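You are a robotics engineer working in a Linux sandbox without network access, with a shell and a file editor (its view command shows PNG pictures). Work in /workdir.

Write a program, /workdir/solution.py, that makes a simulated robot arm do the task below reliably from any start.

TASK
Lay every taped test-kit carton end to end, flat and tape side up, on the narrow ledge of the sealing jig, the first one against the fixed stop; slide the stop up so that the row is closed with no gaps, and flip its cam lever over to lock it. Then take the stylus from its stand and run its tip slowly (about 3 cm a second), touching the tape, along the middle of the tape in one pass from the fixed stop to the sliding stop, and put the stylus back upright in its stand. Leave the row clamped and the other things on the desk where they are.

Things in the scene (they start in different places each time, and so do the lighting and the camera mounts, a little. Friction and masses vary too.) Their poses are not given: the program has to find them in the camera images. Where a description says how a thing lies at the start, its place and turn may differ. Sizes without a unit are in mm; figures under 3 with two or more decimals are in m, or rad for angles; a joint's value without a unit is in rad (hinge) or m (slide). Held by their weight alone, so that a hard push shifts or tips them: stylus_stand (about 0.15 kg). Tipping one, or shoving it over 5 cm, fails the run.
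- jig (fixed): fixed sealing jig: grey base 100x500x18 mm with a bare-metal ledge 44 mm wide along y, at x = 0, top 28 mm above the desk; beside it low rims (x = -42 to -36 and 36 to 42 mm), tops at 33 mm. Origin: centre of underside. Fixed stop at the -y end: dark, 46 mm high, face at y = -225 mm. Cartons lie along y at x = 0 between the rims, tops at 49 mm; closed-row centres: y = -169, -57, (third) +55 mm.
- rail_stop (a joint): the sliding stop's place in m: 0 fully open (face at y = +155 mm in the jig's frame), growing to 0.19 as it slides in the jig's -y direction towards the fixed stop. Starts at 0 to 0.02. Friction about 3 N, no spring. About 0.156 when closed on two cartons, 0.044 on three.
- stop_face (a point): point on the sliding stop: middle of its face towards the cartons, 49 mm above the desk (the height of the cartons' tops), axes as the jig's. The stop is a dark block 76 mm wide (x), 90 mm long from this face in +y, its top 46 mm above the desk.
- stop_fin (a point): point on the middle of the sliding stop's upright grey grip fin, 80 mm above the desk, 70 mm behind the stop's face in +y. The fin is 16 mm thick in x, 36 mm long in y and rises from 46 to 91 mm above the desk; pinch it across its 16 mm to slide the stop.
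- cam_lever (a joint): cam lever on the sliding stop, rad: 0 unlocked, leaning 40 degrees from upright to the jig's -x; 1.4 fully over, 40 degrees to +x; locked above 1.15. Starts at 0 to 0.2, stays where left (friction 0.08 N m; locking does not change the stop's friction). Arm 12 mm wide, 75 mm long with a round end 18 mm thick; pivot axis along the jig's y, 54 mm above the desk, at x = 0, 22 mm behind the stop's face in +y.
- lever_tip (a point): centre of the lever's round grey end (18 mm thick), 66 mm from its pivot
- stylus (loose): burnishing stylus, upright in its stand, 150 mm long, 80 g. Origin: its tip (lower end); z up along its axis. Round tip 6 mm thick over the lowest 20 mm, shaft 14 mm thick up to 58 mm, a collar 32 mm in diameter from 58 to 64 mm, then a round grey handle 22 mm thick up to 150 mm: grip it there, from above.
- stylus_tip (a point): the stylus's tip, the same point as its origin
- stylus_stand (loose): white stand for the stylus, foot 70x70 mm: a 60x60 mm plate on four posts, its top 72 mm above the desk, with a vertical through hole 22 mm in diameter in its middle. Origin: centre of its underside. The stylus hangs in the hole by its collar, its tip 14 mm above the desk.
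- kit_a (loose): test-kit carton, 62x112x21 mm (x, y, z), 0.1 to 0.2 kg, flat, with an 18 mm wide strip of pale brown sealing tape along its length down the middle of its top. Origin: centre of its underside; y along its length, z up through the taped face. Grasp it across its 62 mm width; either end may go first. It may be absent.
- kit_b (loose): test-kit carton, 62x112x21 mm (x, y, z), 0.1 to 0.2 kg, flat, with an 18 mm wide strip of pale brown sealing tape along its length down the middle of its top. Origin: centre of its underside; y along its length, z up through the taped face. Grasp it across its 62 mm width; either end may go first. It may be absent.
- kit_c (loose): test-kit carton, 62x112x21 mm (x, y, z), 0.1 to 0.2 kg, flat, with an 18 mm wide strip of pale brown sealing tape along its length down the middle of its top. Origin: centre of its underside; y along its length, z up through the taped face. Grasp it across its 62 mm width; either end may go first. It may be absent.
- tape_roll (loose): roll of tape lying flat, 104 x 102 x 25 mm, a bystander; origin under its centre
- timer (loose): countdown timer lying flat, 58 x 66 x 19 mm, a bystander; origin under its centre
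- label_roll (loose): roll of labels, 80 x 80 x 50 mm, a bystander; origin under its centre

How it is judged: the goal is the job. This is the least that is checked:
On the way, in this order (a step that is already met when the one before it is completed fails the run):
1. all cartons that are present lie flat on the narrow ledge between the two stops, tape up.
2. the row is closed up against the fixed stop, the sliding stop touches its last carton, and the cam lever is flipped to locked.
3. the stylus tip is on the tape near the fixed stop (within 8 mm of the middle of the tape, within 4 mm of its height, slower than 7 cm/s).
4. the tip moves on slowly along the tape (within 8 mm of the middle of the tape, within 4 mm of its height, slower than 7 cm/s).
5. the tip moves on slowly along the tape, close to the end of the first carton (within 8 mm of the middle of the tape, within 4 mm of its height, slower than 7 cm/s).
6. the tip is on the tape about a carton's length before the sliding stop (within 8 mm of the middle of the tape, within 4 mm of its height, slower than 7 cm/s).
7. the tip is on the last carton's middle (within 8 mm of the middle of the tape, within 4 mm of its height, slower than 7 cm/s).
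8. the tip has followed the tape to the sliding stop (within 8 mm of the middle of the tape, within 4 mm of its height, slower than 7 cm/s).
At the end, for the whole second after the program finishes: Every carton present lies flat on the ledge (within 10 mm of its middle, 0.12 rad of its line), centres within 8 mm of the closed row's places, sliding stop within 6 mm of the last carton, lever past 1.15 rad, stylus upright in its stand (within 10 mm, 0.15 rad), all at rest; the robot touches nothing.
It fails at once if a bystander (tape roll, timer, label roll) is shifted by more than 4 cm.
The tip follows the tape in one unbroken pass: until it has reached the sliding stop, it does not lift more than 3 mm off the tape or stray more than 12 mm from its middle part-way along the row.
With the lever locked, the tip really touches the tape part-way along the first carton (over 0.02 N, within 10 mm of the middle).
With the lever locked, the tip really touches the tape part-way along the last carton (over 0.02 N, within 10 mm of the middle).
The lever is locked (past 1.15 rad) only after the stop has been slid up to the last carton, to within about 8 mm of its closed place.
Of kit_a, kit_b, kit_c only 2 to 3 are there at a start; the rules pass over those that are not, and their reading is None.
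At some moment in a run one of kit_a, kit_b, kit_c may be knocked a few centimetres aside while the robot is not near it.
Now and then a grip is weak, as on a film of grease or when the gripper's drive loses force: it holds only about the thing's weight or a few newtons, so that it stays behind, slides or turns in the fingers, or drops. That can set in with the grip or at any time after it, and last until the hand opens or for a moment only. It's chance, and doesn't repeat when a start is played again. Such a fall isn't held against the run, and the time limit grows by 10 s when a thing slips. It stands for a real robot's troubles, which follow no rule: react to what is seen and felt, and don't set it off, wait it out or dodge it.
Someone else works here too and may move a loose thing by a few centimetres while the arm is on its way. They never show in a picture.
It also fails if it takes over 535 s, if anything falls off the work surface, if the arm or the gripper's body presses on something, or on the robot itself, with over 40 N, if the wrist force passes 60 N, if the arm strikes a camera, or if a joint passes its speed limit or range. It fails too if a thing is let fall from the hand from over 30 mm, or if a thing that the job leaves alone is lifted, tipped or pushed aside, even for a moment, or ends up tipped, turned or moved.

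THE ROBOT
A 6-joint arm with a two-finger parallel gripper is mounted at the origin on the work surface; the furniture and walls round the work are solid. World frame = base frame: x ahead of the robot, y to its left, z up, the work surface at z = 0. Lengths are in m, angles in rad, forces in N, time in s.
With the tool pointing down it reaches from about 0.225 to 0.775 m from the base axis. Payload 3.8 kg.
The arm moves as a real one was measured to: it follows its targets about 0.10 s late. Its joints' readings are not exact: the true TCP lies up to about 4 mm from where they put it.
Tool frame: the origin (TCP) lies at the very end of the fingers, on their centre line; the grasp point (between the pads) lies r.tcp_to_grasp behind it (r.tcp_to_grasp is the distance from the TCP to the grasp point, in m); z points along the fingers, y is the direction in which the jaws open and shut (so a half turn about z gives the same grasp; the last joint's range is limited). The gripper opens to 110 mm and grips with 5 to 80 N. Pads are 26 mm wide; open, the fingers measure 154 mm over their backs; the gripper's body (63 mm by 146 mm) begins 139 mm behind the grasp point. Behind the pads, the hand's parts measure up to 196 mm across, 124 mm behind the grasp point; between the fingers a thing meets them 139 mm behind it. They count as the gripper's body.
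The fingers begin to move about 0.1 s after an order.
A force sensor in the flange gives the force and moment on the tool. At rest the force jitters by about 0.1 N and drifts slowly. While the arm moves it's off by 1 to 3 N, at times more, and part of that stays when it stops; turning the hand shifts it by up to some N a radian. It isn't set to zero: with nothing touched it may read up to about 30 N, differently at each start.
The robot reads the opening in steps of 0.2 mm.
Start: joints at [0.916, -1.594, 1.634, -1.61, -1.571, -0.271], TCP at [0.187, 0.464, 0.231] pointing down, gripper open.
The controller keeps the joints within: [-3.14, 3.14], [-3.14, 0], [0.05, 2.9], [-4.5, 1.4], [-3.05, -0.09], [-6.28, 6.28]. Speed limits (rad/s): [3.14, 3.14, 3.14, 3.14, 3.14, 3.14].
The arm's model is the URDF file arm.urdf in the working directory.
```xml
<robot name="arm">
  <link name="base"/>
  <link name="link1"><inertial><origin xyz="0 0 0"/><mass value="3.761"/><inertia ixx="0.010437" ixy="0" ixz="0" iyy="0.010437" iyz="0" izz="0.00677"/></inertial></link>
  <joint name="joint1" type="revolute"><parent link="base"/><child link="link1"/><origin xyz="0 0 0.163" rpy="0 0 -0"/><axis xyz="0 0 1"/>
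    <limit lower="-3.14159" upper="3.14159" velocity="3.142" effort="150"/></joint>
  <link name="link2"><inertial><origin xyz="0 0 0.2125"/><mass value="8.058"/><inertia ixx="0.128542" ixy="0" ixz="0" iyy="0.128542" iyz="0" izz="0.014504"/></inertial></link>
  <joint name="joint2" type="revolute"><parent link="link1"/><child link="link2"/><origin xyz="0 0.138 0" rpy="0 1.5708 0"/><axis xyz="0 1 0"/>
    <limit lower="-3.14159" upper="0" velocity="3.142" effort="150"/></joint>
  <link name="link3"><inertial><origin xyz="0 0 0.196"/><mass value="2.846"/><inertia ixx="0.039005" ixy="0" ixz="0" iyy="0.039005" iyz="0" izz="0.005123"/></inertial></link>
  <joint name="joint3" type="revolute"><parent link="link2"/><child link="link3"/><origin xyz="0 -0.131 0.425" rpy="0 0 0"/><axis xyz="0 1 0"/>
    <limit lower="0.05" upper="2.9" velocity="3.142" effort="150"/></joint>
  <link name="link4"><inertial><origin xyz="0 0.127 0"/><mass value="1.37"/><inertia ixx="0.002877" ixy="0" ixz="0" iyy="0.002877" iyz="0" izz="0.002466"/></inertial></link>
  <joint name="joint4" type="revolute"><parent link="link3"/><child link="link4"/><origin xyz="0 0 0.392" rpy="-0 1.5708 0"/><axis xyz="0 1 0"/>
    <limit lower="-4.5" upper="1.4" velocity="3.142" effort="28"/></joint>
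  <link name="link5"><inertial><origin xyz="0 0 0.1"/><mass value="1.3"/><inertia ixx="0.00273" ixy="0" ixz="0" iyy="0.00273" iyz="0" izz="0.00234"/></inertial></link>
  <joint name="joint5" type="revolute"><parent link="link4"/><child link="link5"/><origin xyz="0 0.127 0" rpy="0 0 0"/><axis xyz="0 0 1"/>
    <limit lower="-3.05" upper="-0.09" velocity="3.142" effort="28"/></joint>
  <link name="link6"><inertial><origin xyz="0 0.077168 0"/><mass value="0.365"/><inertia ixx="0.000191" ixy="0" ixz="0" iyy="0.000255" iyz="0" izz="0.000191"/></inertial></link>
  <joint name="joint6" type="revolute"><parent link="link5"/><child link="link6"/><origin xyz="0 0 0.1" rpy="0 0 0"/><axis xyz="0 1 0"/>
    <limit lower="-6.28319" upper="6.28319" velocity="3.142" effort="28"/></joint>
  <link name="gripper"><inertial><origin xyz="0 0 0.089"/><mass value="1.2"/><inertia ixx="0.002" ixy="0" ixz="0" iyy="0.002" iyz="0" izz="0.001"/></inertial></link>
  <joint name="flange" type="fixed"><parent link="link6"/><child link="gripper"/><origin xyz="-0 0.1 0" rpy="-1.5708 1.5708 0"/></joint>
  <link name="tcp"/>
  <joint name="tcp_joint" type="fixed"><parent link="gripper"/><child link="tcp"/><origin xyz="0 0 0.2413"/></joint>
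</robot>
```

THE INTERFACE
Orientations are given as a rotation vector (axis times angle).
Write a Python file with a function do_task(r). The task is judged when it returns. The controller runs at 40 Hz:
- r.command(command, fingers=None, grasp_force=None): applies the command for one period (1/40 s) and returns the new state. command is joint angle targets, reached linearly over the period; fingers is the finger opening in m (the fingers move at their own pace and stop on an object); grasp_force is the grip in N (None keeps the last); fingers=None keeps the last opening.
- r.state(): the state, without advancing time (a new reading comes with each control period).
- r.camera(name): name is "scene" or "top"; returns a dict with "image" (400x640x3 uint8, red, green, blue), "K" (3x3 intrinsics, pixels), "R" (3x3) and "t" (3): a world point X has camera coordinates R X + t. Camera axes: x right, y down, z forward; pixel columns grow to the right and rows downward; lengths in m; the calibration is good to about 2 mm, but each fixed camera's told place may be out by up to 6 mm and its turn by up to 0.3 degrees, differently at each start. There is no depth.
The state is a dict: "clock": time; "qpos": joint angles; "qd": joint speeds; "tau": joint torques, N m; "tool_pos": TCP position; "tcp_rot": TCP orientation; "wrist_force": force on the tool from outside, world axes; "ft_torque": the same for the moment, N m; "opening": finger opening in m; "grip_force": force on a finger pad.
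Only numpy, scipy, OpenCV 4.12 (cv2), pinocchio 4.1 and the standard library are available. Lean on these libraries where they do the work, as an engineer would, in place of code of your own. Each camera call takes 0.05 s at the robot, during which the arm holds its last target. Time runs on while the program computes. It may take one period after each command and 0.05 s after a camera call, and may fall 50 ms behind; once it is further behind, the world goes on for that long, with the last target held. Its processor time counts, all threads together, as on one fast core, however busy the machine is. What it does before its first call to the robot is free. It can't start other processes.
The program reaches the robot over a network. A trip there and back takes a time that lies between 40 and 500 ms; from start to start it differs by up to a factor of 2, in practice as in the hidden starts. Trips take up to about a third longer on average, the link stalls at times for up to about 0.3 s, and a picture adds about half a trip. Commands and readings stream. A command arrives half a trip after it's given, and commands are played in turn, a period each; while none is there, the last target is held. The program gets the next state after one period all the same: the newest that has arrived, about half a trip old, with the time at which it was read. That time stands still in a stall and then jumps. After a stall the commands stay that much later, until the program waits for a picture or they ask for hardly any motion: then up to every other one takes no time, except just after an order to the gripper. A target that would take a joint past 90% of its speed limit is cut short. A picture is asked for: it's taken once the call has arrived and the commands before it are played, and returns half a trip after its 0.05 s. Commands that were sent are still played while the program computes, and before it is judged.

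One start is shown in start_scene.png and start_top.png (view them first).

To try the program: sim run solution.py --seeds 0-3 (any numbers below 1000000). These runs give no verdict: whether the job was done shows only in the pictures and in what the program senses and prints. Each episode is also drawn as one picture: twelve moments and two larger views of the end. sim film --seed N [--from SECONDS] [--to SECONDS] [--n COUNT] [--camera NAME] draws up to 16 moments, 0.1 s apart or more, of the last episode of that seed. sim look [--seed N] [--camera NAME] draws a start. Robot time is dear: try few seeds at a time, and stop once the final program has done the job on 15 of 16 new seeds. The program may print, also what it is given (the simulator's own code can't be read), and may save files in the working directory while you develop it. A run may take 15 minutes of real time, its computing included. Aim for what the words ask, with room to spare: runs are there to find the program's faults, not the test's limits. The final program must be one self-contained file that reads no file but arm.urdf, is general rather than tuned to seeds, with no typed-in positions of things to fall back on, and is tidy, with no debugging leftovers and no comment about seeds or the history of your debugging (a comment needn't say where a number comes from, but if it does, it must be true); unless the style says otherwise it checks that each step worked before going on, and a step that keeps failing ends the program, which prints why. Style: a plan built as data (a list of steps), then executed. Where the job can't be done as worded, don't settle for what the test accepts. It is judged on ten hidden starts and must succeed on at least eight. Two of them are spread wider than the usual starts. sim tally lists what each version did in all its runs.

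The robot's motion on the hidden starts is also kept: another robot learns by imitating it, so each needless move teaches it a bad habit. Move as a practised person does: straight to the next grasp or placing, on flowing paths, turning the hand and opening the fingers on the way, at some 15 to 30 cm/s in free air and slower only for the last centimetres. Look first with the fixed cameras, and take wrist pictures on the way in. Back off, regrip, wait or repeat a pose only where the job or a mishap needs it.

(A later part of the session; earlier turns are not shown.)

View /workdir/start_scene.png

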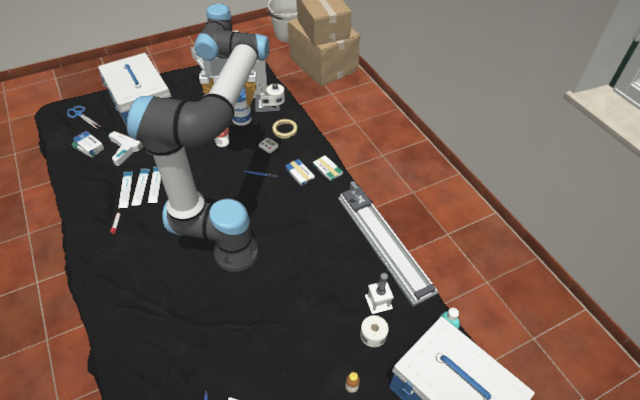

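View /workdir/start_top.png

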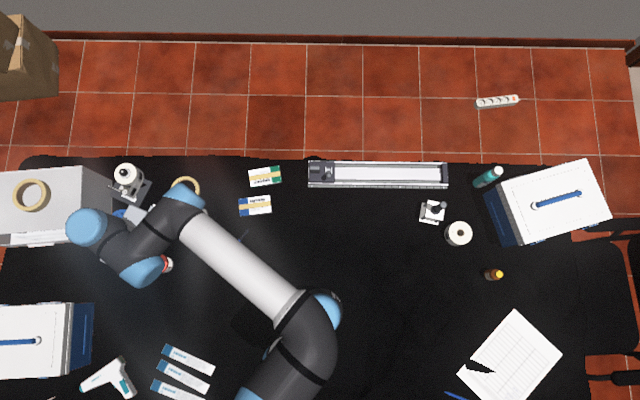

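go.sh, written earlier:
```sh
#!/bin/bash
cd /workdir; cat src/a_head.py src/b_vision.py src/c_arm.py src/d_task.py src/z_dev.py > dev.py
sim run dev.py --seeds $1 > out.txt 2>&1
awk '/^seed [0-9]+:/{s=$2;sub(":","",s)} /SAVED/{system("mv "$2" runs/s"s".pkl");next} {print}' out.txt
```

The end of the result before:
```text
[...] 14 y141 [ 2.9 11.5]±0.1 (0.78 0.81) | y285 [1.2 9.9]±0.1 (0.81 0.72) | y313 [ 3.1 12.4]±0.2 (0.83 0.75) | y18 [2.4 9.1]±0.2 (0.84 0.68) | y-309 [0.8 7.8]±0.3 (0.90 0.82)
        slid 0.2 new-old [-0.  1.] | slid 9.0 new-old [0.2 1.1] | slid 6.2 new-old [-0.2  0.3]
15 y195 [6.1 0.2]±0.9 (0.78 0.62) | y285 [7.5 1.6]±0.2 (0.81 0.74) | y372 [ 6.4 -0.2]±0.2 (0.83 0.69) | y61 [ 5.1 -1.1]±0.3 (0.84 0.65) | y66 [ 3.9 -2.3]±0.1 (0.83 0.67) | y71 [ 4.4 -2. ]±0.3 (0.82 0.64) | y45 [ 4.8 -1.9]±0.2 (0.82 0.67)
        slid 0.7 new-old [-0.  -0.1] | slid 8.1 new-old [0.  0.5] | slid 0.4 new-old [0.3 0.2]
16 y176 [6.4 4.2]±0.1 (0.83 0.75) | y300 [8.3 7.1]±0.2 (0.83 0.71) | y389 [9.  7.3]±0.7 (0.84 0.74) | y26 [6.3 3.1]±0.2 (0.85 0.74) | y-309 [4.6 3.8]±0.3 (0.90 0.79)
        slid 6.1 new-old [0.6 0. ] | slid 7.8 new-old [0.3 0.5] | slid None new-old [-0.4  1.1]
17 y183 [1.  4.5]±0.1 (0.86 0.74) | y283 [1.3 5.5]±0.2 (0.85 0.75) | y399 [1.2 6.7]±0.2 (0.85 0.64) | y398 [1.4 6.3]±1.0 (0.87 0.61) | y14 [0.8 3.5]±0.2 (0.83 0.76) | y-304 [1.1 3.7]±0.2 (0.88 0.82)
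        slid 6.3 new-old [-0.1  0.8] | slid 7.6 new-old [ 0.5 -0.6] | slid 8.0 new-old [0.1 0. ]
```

```bash
cd /workdir; cat src/a_head.py src/b_vision.py
```

```bash
cd /workdir; cat src/c_arm.py; cat go.sh src/z_dev.py ed.py
```

```bash
cd /workdir; cat src/d_task.py
```

```text
"""Lay the taped cartons in the sealing jig, clamp the row and burnish its tape with the stylus.

Things are located in the frame that the scene camera reports ("world").  That frame is a few
millimetres off the arm's own, so each picture taken above a grasp or a placing also measures the
hand in it, and the last centimetres are driven with that offset taken out.
"""
from collections import Counter, deque, namedtuple
from functools import partial
from itertools import combinations, product

import cv2
import numpy as np
import pinocchio as pin
from scipy.ndimage import gaussian_filter1d, label
from scipy.optimize import linear_sum_assignment, minimize

cv2.setNumThreads(1)

DT = 1 / 40

# Sizes of the things (m), in their own frames.
CARTON_W, CARTON_L, CARTON_H, TAPE_W = 0.062, 0.112, 0.021, 0.018
LEDGE_Z, ROW_Z, RIM_Z, STOP_Z = 0.028, 0.049, 0.033, 0.046
FIXED_FACE, OPEN_FACE, STOP_L = -0.225, 0.155, 0.090
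FIN_BACK, FIN_W, FIN_TOP = 0.070, 0.016, 0.091
LEVER_BACK, PIVOT_Z, LEVER_R, BALL_R = 0.022, 0.054, 0.066, 0.009
LEVER_OVER, LEVER_LOCKED = 1.4, 1.15
PLATE_W, PLATE_Z = 0.060, 0.072
STYLUS_L, HANDLE_W, HANGING_TIP_Z = 0.150, 0.022, 0.014

# A finger's sections: (height above its tip, half width, thickness).
PAD_HEIGHT = 0.019  # of the pads' middle above the fingertips
FINGER = ((0.0, 0.013, 0.001), (0.095, 0.013, 0.044))

# The part of the desk that is searched: (x from, x to, y from, y to).
DESK = (0.12, 0.66, -0.62, 0.62)

MODEL = pin.buildModelFromUrdf("arm.urdf")
DATA = MODEL.createData()
TCP = MODEL.getFrameId("tcp")


class Mishap(Exception):
    """A step did not have the effect it should."""


# ---------------------------------------------------------------------------------------------
# Geometry.  A pose is (x, y, z, yaw); the hand's yaw is the direction in which its jaws move.

def place(pose, points):
    """Points given in the frame of `pose`, in the world."""
    return np.asarray(points, float) @ pin.rpy.rpyToMatrix(0.0, 0.0, pose[3]).T + pose[:3]


def local(pose, points):
    """World points in the frame of `pose`."""
    return (np.asarray(points, float) - pose[:3]) @ pin.rpy.rpyToMatrix(0.0, 0.0, pose[3])


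def offset(pose, x=0.0, y=0.0, z=0.0, yaw=0.0):
    """A pose moved along its own axes."""
    return np.append(place(pose, (x, y, z)), pose[3] + yaw)


def at_height(pose, z):
    return np.array([pose[0], pose[1], z, pose[3]])


def distance(a, b):
    """The level distance between two poses."""
    return np.hypot(a[0] - b[0], a[1] - b[1])


def half_turn(angle):
    """An angle less whole half turns."""
    return (angle + np.pi / 2) % np.pi - np.pi / 2


def grid(xs, ys, zs):
    return np.stack(np.meshgrid(xs, ys, zs, indexing="ij"), -1).reshape(-1, 3)


def rectangle(width, length, z):
    """The four edges of a level rectangle; the first two run along y."""
    a, b, c, d = grid([-width / 2, width / 2], [-length / 2, length / 2], [z])
    return np.array([(a, b), (c, d), (a, c), (b, d)])


def ring(radius, z, n=12):
    a = np.linspace(0, 2 * np.pi, n, endpoint=False)
    return np.column_stack([radius * np.cos(a), radius * np.sin(a), np.full(n, z)])


def overlap(a, b):
    """Whether two cartons' footprints overlap."""
    boxes = [((1000 * p[0], 1000 * p[1]), (1000 * CARTON_W - 4, 1000 * CARTON_L - 4), np.degrees(p[3])) for p in (a, b)]
    return cv2.rotatedRectangleIntersection(*boxes)[0] != cv2.INTERSECT_NONE


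def merge(*sightings):
    """The poses of several lists, each thing once."""
    things = []
    for pose in (pose for poses in sightings for pose in poses):
        if all(distance(pose, other) > 0.04 for other in things):
            things.append(pose)
    return things


def lever_ball(face, angle):
    """The centre of the lever's round end in the jig's frame."""
    lean = angle - LEVER_OVER / 2
    return np.array([LEVER_R * np.sin(lean), face + LEVER_BACK, PIVOT_Z + LEVER_R * np.cos(lean)])


def hand_pose(state):
    jaws = pin.exp3(np.asarray(state["tcp_rot"]))[:, 1]
    return np.append(state["tool_pos"], np.arctan2(jaws[1], jaws[0]))


def finger_corners(opening):
    """The corners of each finger in the hand's frame."""
    return [np.vstack([grid([side * opening / 2, side * (opening / 2 + thick)], [-w, w], [h])
                       for h, w, thick in FINGER]) for side in (-1, 1)]


# ---------------------------------------------------------------------------------------------
# Pictures

LINEAR_LIGHT = (255 * (np.arange(256) / 255) ** 2.2).astype(np.float32)


class Picture:
    """One camera image, with its colour classes and the part of it that the robot hides."""

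    def __init__(self, shot, state, shift=(0.0, 0.0, 0.0), hand_offset=(0.0, 0.0, 0.0)):
        """`shift` takes this camera's frame to the world; `hand_offset` takes the arm's there."""
        self.K, self.R = shot["K"], shot["R"]
        self.t = shot["t"] - self.R @ np.asarray(shift)
        self.eye = -self.R.T @ self.t
        self.light = cv2.GaussianBlur(cv2.LUT(shot["image"], LINEAR_LIGHT), (3, 3), 0.5)
        red, green, blue = cv2.split(cv2.GaussianBlur(shot["image"].astype(np.float32), (3, 3), 0.5))
        self.grey = np.minimum(np.minimum(red, green), blue)
        tan = (green - blue - 0.7 * np.abs(red - green)) / (green + 30)
        self.tape = np.clip((tan - 0.03) / 0.06, 0, 1)  # the brown fingers are in this class too
        self.bright = np.clip((self.grey - 70) / 30, 0, 1)
        self.yellow = self.light @ np.float32([0.5, 0.5, -1])  # nil on white, grey and black alike
        self.value = np.maximum(np.maximum(red, green), blue)
        self.hand = hand_pose(state) + np.append(hand_offset, 0.0)
        self.opening = state["opening"]
        self.clear_of_arm = self._mask_arm(state["qpos"], hand_offset)
        self.clear = self.clear_of_arm.copy()
        for finger in finger_corners(self.opening):
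            self.paint(self.clear, place(self.hand, finger), 0, margin=1)

    def _mask_arm(self, q, hand_offset):
        mask = np.ones(self.grey.shape, np.float32)
        pin.forwardKinematics(MODEL, DATA, np.asarray(q))
        links = ((2, (0, 0, 0), (0, 0, 0.425), 0.07), (3, (0, 0.13, 0), (0, 0, 0), 0.065),
                 (3, (0, 0, 0), (0, 0, 0.392), 0.047), (4, (0, -0.02, 0), (0, 0.127, 0), 0.047),
                 (5, (0, 0, -0.02), (0, 0, 0.1), 0.047), (6, (0, -0.02, 0), (0, 0.1, 0), 0.047))
        for joint, start, end, radius in links:
            ends = [DATA.oMi[joint].act(np.array(p, float)) + hand_offset for p in (start, end)]
            for centre in np.linspace(*ends, 12):
                size = self.K[0, 0] * radius / (self.R @ centre + self.t)[2]
                cv2.circle(mask, self.project(centre).round().astype(int).tolist(), int(size) + 1, 0, -1)
        reach = max(0.075, self.opening / 2 + 0.043)
        self.paint(mask, place(self.hand, grid([-reach, reach], [-0.02, 0.02], [0.12, 0.16])), 0)
        self.paint(mask, place(self.hand, grid([-0.075, 0.075], [-0.034, 0.034], [0.155, 0.24])), 0)
        return mask

    def project(self, points):
        p = (np.asarray(points) @ self.R.T + self.t) @ self.K.T
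        return p[..., :2] / p[..., 2:]

    def paint(self, mask, points, value, margin=0):
        """Fill the silhouette of a convex solid."""
        hull = cv2.convexHull(self.project(points).round().astype(np.int32))
        cv2.fillConvexPoly(mask, hull, value)
        if margin:
            cv2.polylines(mask, [hull], True, value, 2 * margin)

    @staticmethod
    def read(layer, pixels):
        """A layer's values at pixels of any array shape."""
        flat = pixels.reshape(-1, pixels.shape[-2], 2).astype(np.float32)
        return cv2.remap(layer, flat, None, cv2.INTER_LINEAR).reshape(pixels.shape[:-1] + layer.shape[2:])

    def sample(self, layer, points):
        return self.read(layer, self.project(points))

    def share(self, layer, points):
        """A layer's mean over those of the points that are in view, and the share in view."""
        seen = self.sample(self.clear, points)
        return (self.sample(layer, points) * seen).sum(-1) / (seen.sum(-1) + 1e-6), seen.mean(-1)

    def outline(self, pose, corners):
        """The edges that bound a convex solid in this picture, in the solid's frame."""
        pixels = self.project(place(pose, corners)).astype(np.float32)
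        hull = corners[cv2.convexHull(pixels, returnPoints=False)[:, 0]]
        return np.stack([hull, np.roll(hull, -1, 0)], 1)

    def scan(self, layer, z, region, patches, yaws, count=1, apart=0.04, cell=0.003):
        """The best poses for a flat pattern at height z, made of patches (x0, x1, y0, y1, weight)."""
        xs, ys = np.arange(*region[:2], cell), np.arange(*region[2:], cell)
        plan_view = self.sample(layer * self.clear, grid(xs, ys, [z]).reshape(len(xs), len(ys), 3))
        best, best_yaw = np.full(plan_view.shape, -np.inf), np.zeros(plan_view.shape)
        corners = np.array([grid(p[:2], p[2:4], [0])[[0, 1, 3, 2]] for p in patches]) / cell
        for yaw in yaws:
            turned = place(np.array([0, 0, 0, yaw]), corners)[..., 1::-1]
            half = np.ceil(np.abs(turned).max((0, 1))).astype(int)
            kernel = np.zeros(2 * half[::-1] + 1, np.float32)
            for quad, patch in zip(turned + half, patches):
                area = cv2.fillConvexPoly(np.zeros_like(kernel), (quad * 16).astype(np.int32), 1, shift=4)
                kernel += area * patch[4] / area.sum()
            score = cv2.filter2D(plan_view, -1, kernel, borderType=cv2.BORDER_CONSTANT)
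            best_yaw[score > best] = yaw
            best = np.maximum(best, score)
        poses = []
        for _ in range(count):
            i, j = np.unravel_index(best.argmax(), best.shape)
            poses.append(np.array([xs[i], ys[j], z, best_yaw[i, j]]))
            best[np.hypot(xs[:, None] - xs[i], ys - ys[j]) < apart] = -np.inf
        return poses

    def refine(self, layer, pose, edges, free=(0, 1, 3), mask=None):
        """Fit model edges to the picture's, moving the pose along the `free` ones of its own axes.

        Returns the pose and the share of the edges in view that the picture bears out.
        """
        points, along = [], []
        for a, b in edges:
            length = np.linalg.norm(b - a)
            n = max(1, round(length / 0.004))
            points.append(a + (b - a) * ((np.arange(n) + 0.5) / n)[:, None])
            along.append(np.tile((b - a) / length, (n, 1)))
        points, along = np.vstack(points), np.vstack(along)
        unit = np.diag([0.001, 0.001, 0.001, 0.01])[list(free)]
        across = np.linspace(-1.6, 1.6, 9)
        for _ in range(8):
            pixels = self.project(place(pose, points))
            normal = (self.project(place(pose, points + 0.001 * along)) - pixels)[:, ::-1] * (1, -1)
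            normal /= np.linalg.norm(normal, axis=1, keepdims=True)
            probes = pixels[:, None] + across[:, None] * normal[:, None]
            colours = np.atleast_3d(self.read(layer, probes))
            step = colours[:, -1] - colours[:, 0]
            contrast = (step ** 2).sum(1)
            blend = np.einsum("npc,nc->np", colours - colours[:, :1], step) / (contrast[:, None] + 1)
            miss = (0.5 - np.clip(blend, 0, 1)[:, 1:-1].mean(1)) * 3.2
            weight = contrast / (contrast + 20 * step.shape[1]) / (1 + (miss / 0.5) ** 2)
            seen = self.read(self.clear if mask is None else mask, probes).min(1)
            weight *= seen
            slope = np.column_stack([((self.project(place(offset(pose, *u), points)) - pixels) * normal).sum(1)
                                     for u in unit])
            weighted = slope.T * weight
            move = np.linalg.solve(weighted @ slope + 0.02 * np.eye(len(unit)), weighted @ miss)
            pose = offset(pose, *(move @ unit))
        return pose, weight.sum() / (seen.sum() + 1)


def around(pose, reach):
    return pose[0] - reach, pose[0] + reach, pose[1] - reach, pose[1] + reach


# ---------------------------------------------------------------------------------------------
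# Finding the things

def find_jig(pic):
    """The jig's pose: a bright bar with a dark stop at each end."""
    patches = [(-0.045, 0.045, -0.22, 0.13, 2.0), (-0.09, -0.065, -0.24, 0.24, -0.7), (0.055, 0.08, -0.24, 0.24, -0.7),
               (-0.03, 0.03, -0.27, -0.23, -0.5), (-0.03, 0.03, 0.16, 0.22, -0.3)]
    jig, = pic.scan(pic.bright, LEDGE_Z, DESK, patches, np.arange(-0.4, 0.41, 0.04), cell=0.005)

    def best(layer, poses, light, dark=()):
        def level(probes):
            return pic.sample(layer, np.array([place(pose, probes) for pose in poses])).mean(1)
        return poses[np.argmax(sum(map(level, light)) - sum(map(level, dark)))]

    def nearby(pose, step, n):
        return [offset(pose, i * step, yaw=j * step * 6) for i in range(-n, n + 1) for j in range(-n, n + 1)]

    ys = np.linspace(-0.2, 0.1, 60)
    ledge, rims = grid([-0.018, 0.018], ys, [LEDGE_Z]), grid([-0.039, 0.039], ys, [RIM_Z])
    jig = best(pic.grey, nearby(at_height(jig, 0.0), 0.0015, 7), [ledge, rims],
               [grid([x], ys, [z]) for x, z in ((-0.026, LEDGE_Z), (-0.056, 0.0), (0.054, 0.018))])
    face_z = LEDGE_Z if local(jig, pic.eye)[1] > FIXED_FACE else STOP_Z
    face = grid(np.linspace(-0.018, 0.018, 8), [FIXED_FACE], [face_z])
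    jig = best(pic.grey, [offset(jig, y=y) for y in np.arange(-0.1, 0.1, 0.001)],
               [face + (0, 0.004, 0)] + [grid([-0.039], [s * 0.246, s * 0.24], [RIM_Z]) for s in (-1, 1)],
               [face - (0, 0.004, 0)] + [grid([-0.039], [s * 0.254, s * 0.26], [RIM_Z]) for s in (-1, 1)])
    crests = pic.light[..., 2].copy()
    x, yaw = minimize(lambda v: -pic.sample(crests, place(offset(jig, v[0], yaw=v[1]), rims)).mean(), (0, 0),
                      method="Nelder-Mead", options={"initial_simplex": [(0, 0), (-0.001, 0), (0, 0.005)]}).x
    jig = offset(jig, x, yaw=yaw)
    rim_ends = [grid([-0.042, -0.036], [y], [RIM_Z]) for y in (-0.25, 0.25)]
    jig, _ = pic.refine(pic.light, jig, rim_ends + [face[[2, 5]]], free=(1,))
    if pic.sample(pic.bright, place(jig, ledge)).mean() < 0.8:
        raise Mishap("the jig is not to be seen")
    return jig


def find_stop(pic, jig, least):
    """The y of the sliding stop's face in the jig's frame, known to be `least` or more; None if hidden."""
    faces = np.arange(least - 0.01, OPEN_FACE + 0.006, 0.001)

    def level(layer, xs, ys, z=STOP_Z):
        return pic.share(layer, place(jig, grid(xs, ys, [z]) + grid([0], faces, [0])[:, None]))

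    def step(y, side, xs=(-0.006, 0.0, 0.006), z=STOP_Z):
        light, dark = (level(pic.value, xs, [y + s * 0.003], z)[0] for s in (side, -side))
        return np.tanh(2 * (light - dark) / (light + dark + 1))

    pale = np.maximum(np.clip((pic.grey - 90) / 60, 0, 1), pic.tape)
    block, seen = level(pale, [-0.03, -0.02, 0.02, 0.03], [0.004, 0.045, 0.06, 0.075, 0.085])
    score = level(pale, [-0.005, 0.0, 0.005], [-0.02, -0.012])[0] - 2 * block + step(0.0, -1) + step(STOP_L, 1)
    score += step(FIN_BACK - 0.018, 1, (-0.003, 0.003), FIN_TOP)
    best = np.argmax(np.where(seen > 0.4, score, -np.inf))
    return faces[best] if seen[best] > 0.4 else None


CARTON_CORNERS = grid([-CARTON_W / 2, CARTON_W / 2], [-CARTON_L / 2, CARTON_L / 2], [0.0, CARTON_H])
TAPE_EDGES = rectangle(TAPE_W, CARTON_L, CARTON_H)


def carton_match(pic, pose):
    """How much a place looks like a carton (0 to 1), and the share of its tape that is in view."""
    def lines(*xs):
        return place(pose, grid(xs, np.linspace(-0.05, 0.05, 14), [CARTON_H]))

    middle = lines(-0.004, 0.004)
    tape, seen = pic.share(pic.tape, middle)
    level = pic.sample(pic.value, middle)
    for side in (-1, 1):
        flank = lines(side * 0.015, side * 0.026)
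        in_view = pic.sample(pic.clear, flank) * pic.sample(pic.clear, middle)
        paper = (pic.sample(pic.value, flank) > 0.48 * level) * (1 - pic.sample(pic.tape, flank))
        if in_view.mean() > 0.2:
            tape = min(tape, np.average(paper, weights=in_view) + 0.1)
    return tape, seen


def fit_carton(pic, pose, reach=0.03, free=(0, 1, 3)):
    """Slide a rough pose along the tape to the ends that are in view, then fit the tape's edges."""
    ys = np.arange(-0.066, 0.067, 0.004)
    shifts = np.arange(-reach, reach + 0.0001, 0.001)
    probes = place(pose, grid([-0.003, 0.003], ys, [CARTON_H]) + grid([0], shifts, [0])[:, None])
    expected = np.tile(np.where(np.abs(ys) < CARTON_L / 2, 1, -1), 2)
    misfit = ((0.5 - pic.sample(pic.tape, probes)) * expected + 0.5) * pic.sample(pic.clear, probes)
    pose = offset(pose, y=shifts[np.argmin(misfit.sum(1) + 20 * np.abs(shifts))])
    return pic.refine(pic.yellow, pose, TAPE_EDGES, free)[0]


def find_cartons(pic, region, z=0.0, count=6, least_seen=0.7):
    """The cartons whose undersides are at height z."""
    w, l = TAPE_W / 2 - 0.001, CARTON_L / 2
    patches = [(-w, w, -l, l, 1.0), (-0.028, -0.014, -l, l, -0.5), (0.014, 0.028, -l, l, -0.5)]
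    cartons = []
    for pose in pic.scan(pic.tape, z + CARTON_H, region, patches, np.arange(0, np.pi, np.pi / 24), count, apart=0.05):
        pose = at_height(pose, z)
        if carton_match(pic, pose)[0] > 0.5:
            pose = fit_carton(pic, pose)
            match, seen = carton_match(pic, pose)
            if match > 0.87 and seen > least_seen:
                cartons.append(pose)
    return merge(cartons)


def find_row(pic, jig, n):
    """The centres (x, y in the jig's frame) of n cartons that lie flat on the ledge; None if they do not."""
    ys = np.arange(FIXED_FACE - 0.004, OPEN_FACE + 0.004, 0.001)
    line = place(jig, grid([-0.003, 0.0, 0.003], ys, [ROW_Z]).reshape(3, -1, 3))
    evidence = ((pic.sample(pic.tape, line) - 0.6) * pic.sample(pic.clear, line)).mean(0)
    cells = round(CARTON_L / 0.001)
    gain = np.convolve(evidence, np.ones(cells), "valid")
    gain -= 0.01 * np.abs(np.arange(len(gain)) - 4)
    # totals[k][i]: the most tape that k + 1 cartons can cover if the last of them begins at ys[i].
    totals = [gain]
    for _ in range(n - 1):
        totals.append(gain + np.append(np.full(cells, -np.inf), np.maximum.accumulate(totals[-1])[:-cells]))
    row, limit = [], len(gain)
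    for total in totals[:n][::-1]:
        i = total[:limit].argmax()
        limit = i - cells + 1
        pose, _ = pic.refine(pic.yellow, offset(jig, y=ys[i] + CARTON_L / 2, z=LEDGE_Z), TAPE_EDGES[:2], free=(0, 3))
        match, seen = carton_match(pic, pose)
        x = local(jig, pose[:3])[0] if seen > 0.5 else 0.0
        if seen > 0.5 and (match < 0.75 or abs(x) > 0.0065 or abs(pose[3] - jig[3]) > 0.075):
            LOG("row bad", x, pose[3] - jig[3], float(match), float(seen))
            return None
        row.insert(0, (x, ys[i] + CARTON_L / 2))
    return np.reshape(row, (-1, 2))


def tape_ends(pic, pose):
    """The two ends of a carton's tape as they are seen at the pose's height."""
    line = place(pose, grid([0], np.arange(-0.09, 0.09, 0.001), [CARTON_H]))
    runs, _ = label(pic.sample(pic.tape, line) > 0.5)
    return line[runs == runs[len(runs) // 2]][[0, -1]]


def triangulate(pics, points):
    """The point nearest to the lines of sight from each picture through its point, and how far they miss it."""
    rays = [(point - pic.eye) / np.linalg.norm(point - pic.eye) for pic, point in zip(pics, points)]
    across = [np.eye(3) - np.outer(ray, ray) for ray in rays]
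    point = np.linalg.solve(sum(across), sum(a @ pic.eye for a, pic in zip(across, pics)))
    return point, np.linalg.norm(across[0] @ (point - pics[0].eye))


def carton_in_depth(pics, sightings):
    """The pose, height included, of a carton sighted in two pictures; None if they are not of one carton."""
    first, second = (tape_ends(pic, pose) for pic, pose in zip(pics, sightings))
    if (first[1] - first[0]) @ (second[1] - second[0]) < 0:
        second = second[::-1]
    (a, miss_a), (b, miss_b) = (triangulate(pics, points) for points in zip(first, second))
    x, y, z = (a + b) / 2
    if max(miss_a, miss_b) > 0.006 or abs(np.linalg.norm(b - a) - CARTON_L) > 0.015 or not 0.012 < z < 0.09:
        return None
    return np.array([x, y, z - CARTON_H, np.arctan2(*(b - a)[1::-1]) + np.pi / 2])


def lever_is_over(pic, jig, face):
    """Whether the lever's grey end stands out beyond the jig's far side; None if that place is hidden."""
    ball = lever_ball(face, (LEVER_LOCKED + LEVER_OVER) / 2)
    (on, seen), (beside, _) = (pic.share(pic.grey, place(jig, ball + grid([-0.002, 0.002], ys, [0])))
                               for ys in ([-0.002, 0.002], [-0.018, 0.018]))
    LOG("ball", float(on) / 1e3, float(beside) / 1e3)
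    return on > beside + 20 if seen > 0.9 else None


def find_stand(pic, jig, region, stylus):
    """The pose of the stylus stand, or None: a white square plate above a white foot, with or without the stylus."""
    w = PLATE_W / 2
    patches = [(-w, w, -w, w, 1.3), (-0.012, 0.012, -0.012, 0.012, -0.7 if stylus else 0.0)]
    patches += [p for s in (-1, 1) for p in ((s * 0.034, s * 0.042, -w, w, -0.2), (-w, w, s * 0.034, s * 0.042, -0.2))]
    plate = np.vstack([ring(0.023, PLATE_Z, 16), grid([-0.025, 0.025], [-0.025, 0.025], [PLATE_Z])])
    foot = np.vstack([np.linspace(a, b, 6) for a, b in rectangle(0.062, 0.062, 0.004)])
    white = (pic.bright + np.clip((pic.grey - 110) / 80, 0, 1)) / 2
    pic.paint(white, place(jig, grid([-0.03, 0.05], [-0.25, 0.25], [RIM_Z, ROW_Z])), 0)
    best, best_score = None, 0.35
    for pose in pic.scan(white, PLATE_Z, region, patches, np.arange(0, np.pi / 2, np.pi / 16), 24, 0.015):
        pose = at_height(pose, 0.0)
        if pic.share(pic.bright, place(pose, foot))[0] < 0.5 or (np.abs(local(jig, pose[:3])[:2]) < (0.07, 0.27)).all():
            continue
        near = [e for e in rectangle(0.07, 0.07, 0.002) if e.mean(0)[:2] @ local(pose, pic.eye)[:2] > 0]
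        pose, support = pic.refine(pic.light, pose, list(rectangle(PLATE_W, PLATE_W, PLATE_Z)) + near)
        (top, seen), (under, _) = (pic.share(pic.bright, place(pose, p)) for p in (plate, foot))
        score = top * under * support
        if seen > 0.6 and score > best_score:
            best, best_score = pose, score
    LOG('    stand score', float(best_score))
    return best


def darker_than_beside(pic, points, pixels_aside):
    """How many times brighter the picture is on both sides of some upright lines of points than on them."""
    pixels = pic.project(points)
    on, left, right = (pic.read(pic.grey, pixels + (du, 0)) for du in (0, -pixels_aside, pixels_aside))
    return (np.minimum(left, right) / (on + 1)).mean(-1)


def stylus_in_stand(pic, stand):
    """Whether the dark handle rises from the middle of the stand's plate."""
    axes = grid([-0.003, 0.0, 0.003], [-0.003, 0.0, 0.003], np.linspace(0.078, 0.092, 5)).reshape(9, 5, 3)
    LOG("    handle", float(darker_than_beside(pic, place(stand, axes), 5.5).max()))
    return darker_than_beside(pic, place(stand, axes), 5.5).max() > 1.25


def find_lean(pic, tip_below):
    """How far the held stylus leans along the pads, from its dark lower end in front of the stand's plate."""
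    leans = np.linspace(-0.16, 0.16, 33)
    depths = tip_below - np.linspace(0.004, 0.028, 7)
    axes = np.array([np.column_stack([0 * depths, lean * (depths + PAD_HEIGHT), -depths]) for lean in leans])
    return leans[darker_than_beside(pic, place(pic.hand, axes), 2.5).argmax()]


def find_fingers(pic):
    """Where the empty hand is seen, or None: two brown wedges near where the picture expects them."""
    fingers, hand = finger_corners(pic.opening), pic.hand
    x, y = pic.project(hand[:3]).astype(int)
    window = np.s_[max(y - 50, 0):y + 30, max(x - 50, 0):x + 50]
    brown = (pic.tape * (pic.light[..., 2] < 0.34 * pic.light[..., 0]))[window]
    model = np.zeros_like(pic.grey)
    for finger in fingers:
        pic.paint(model, place(hand, finger), 1)
    low = np.zeros_like(model)
    pic.paint(low, place(hand, grid([-0.1, 0.1], [-0.03, 0.03], [-0.02, 0.06])), 1)
    model = ((2 * model - cv2.dilate(model, np.ones((5, 5)))) * low * pic.clear_of_arm)[window]
    score = cv2.matchTemplate(np.pad(brown, 6), model, cv2.TM_CCORR)
    if score.max() < 0.4 * (model > 0).sum() or (model > 0).sum() < 40:
        return None
    slope = (pic.project(hand[:3] + 0.001 * np.eye(3)[:2]) - pic.project(hand[:3])).T / 0.001
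    hand = hand + np.append(np.linalg.solve(slope, np.array(cv2.minMaxLoc(score)[3]) - 6), (0, 0))
    edges = [e for f in fingers for e in pic.outline(hand, f) if e[:, 2].min() == 0]
    hand, support = pic.refine(pic.light, hand, edges, free=(0, 1), mask=pic.clear_of_arm)
    LOG("    fingers", float(score.max() / (model > 0).sum()), float(support))
    return hand if support > 0.4 else None
```

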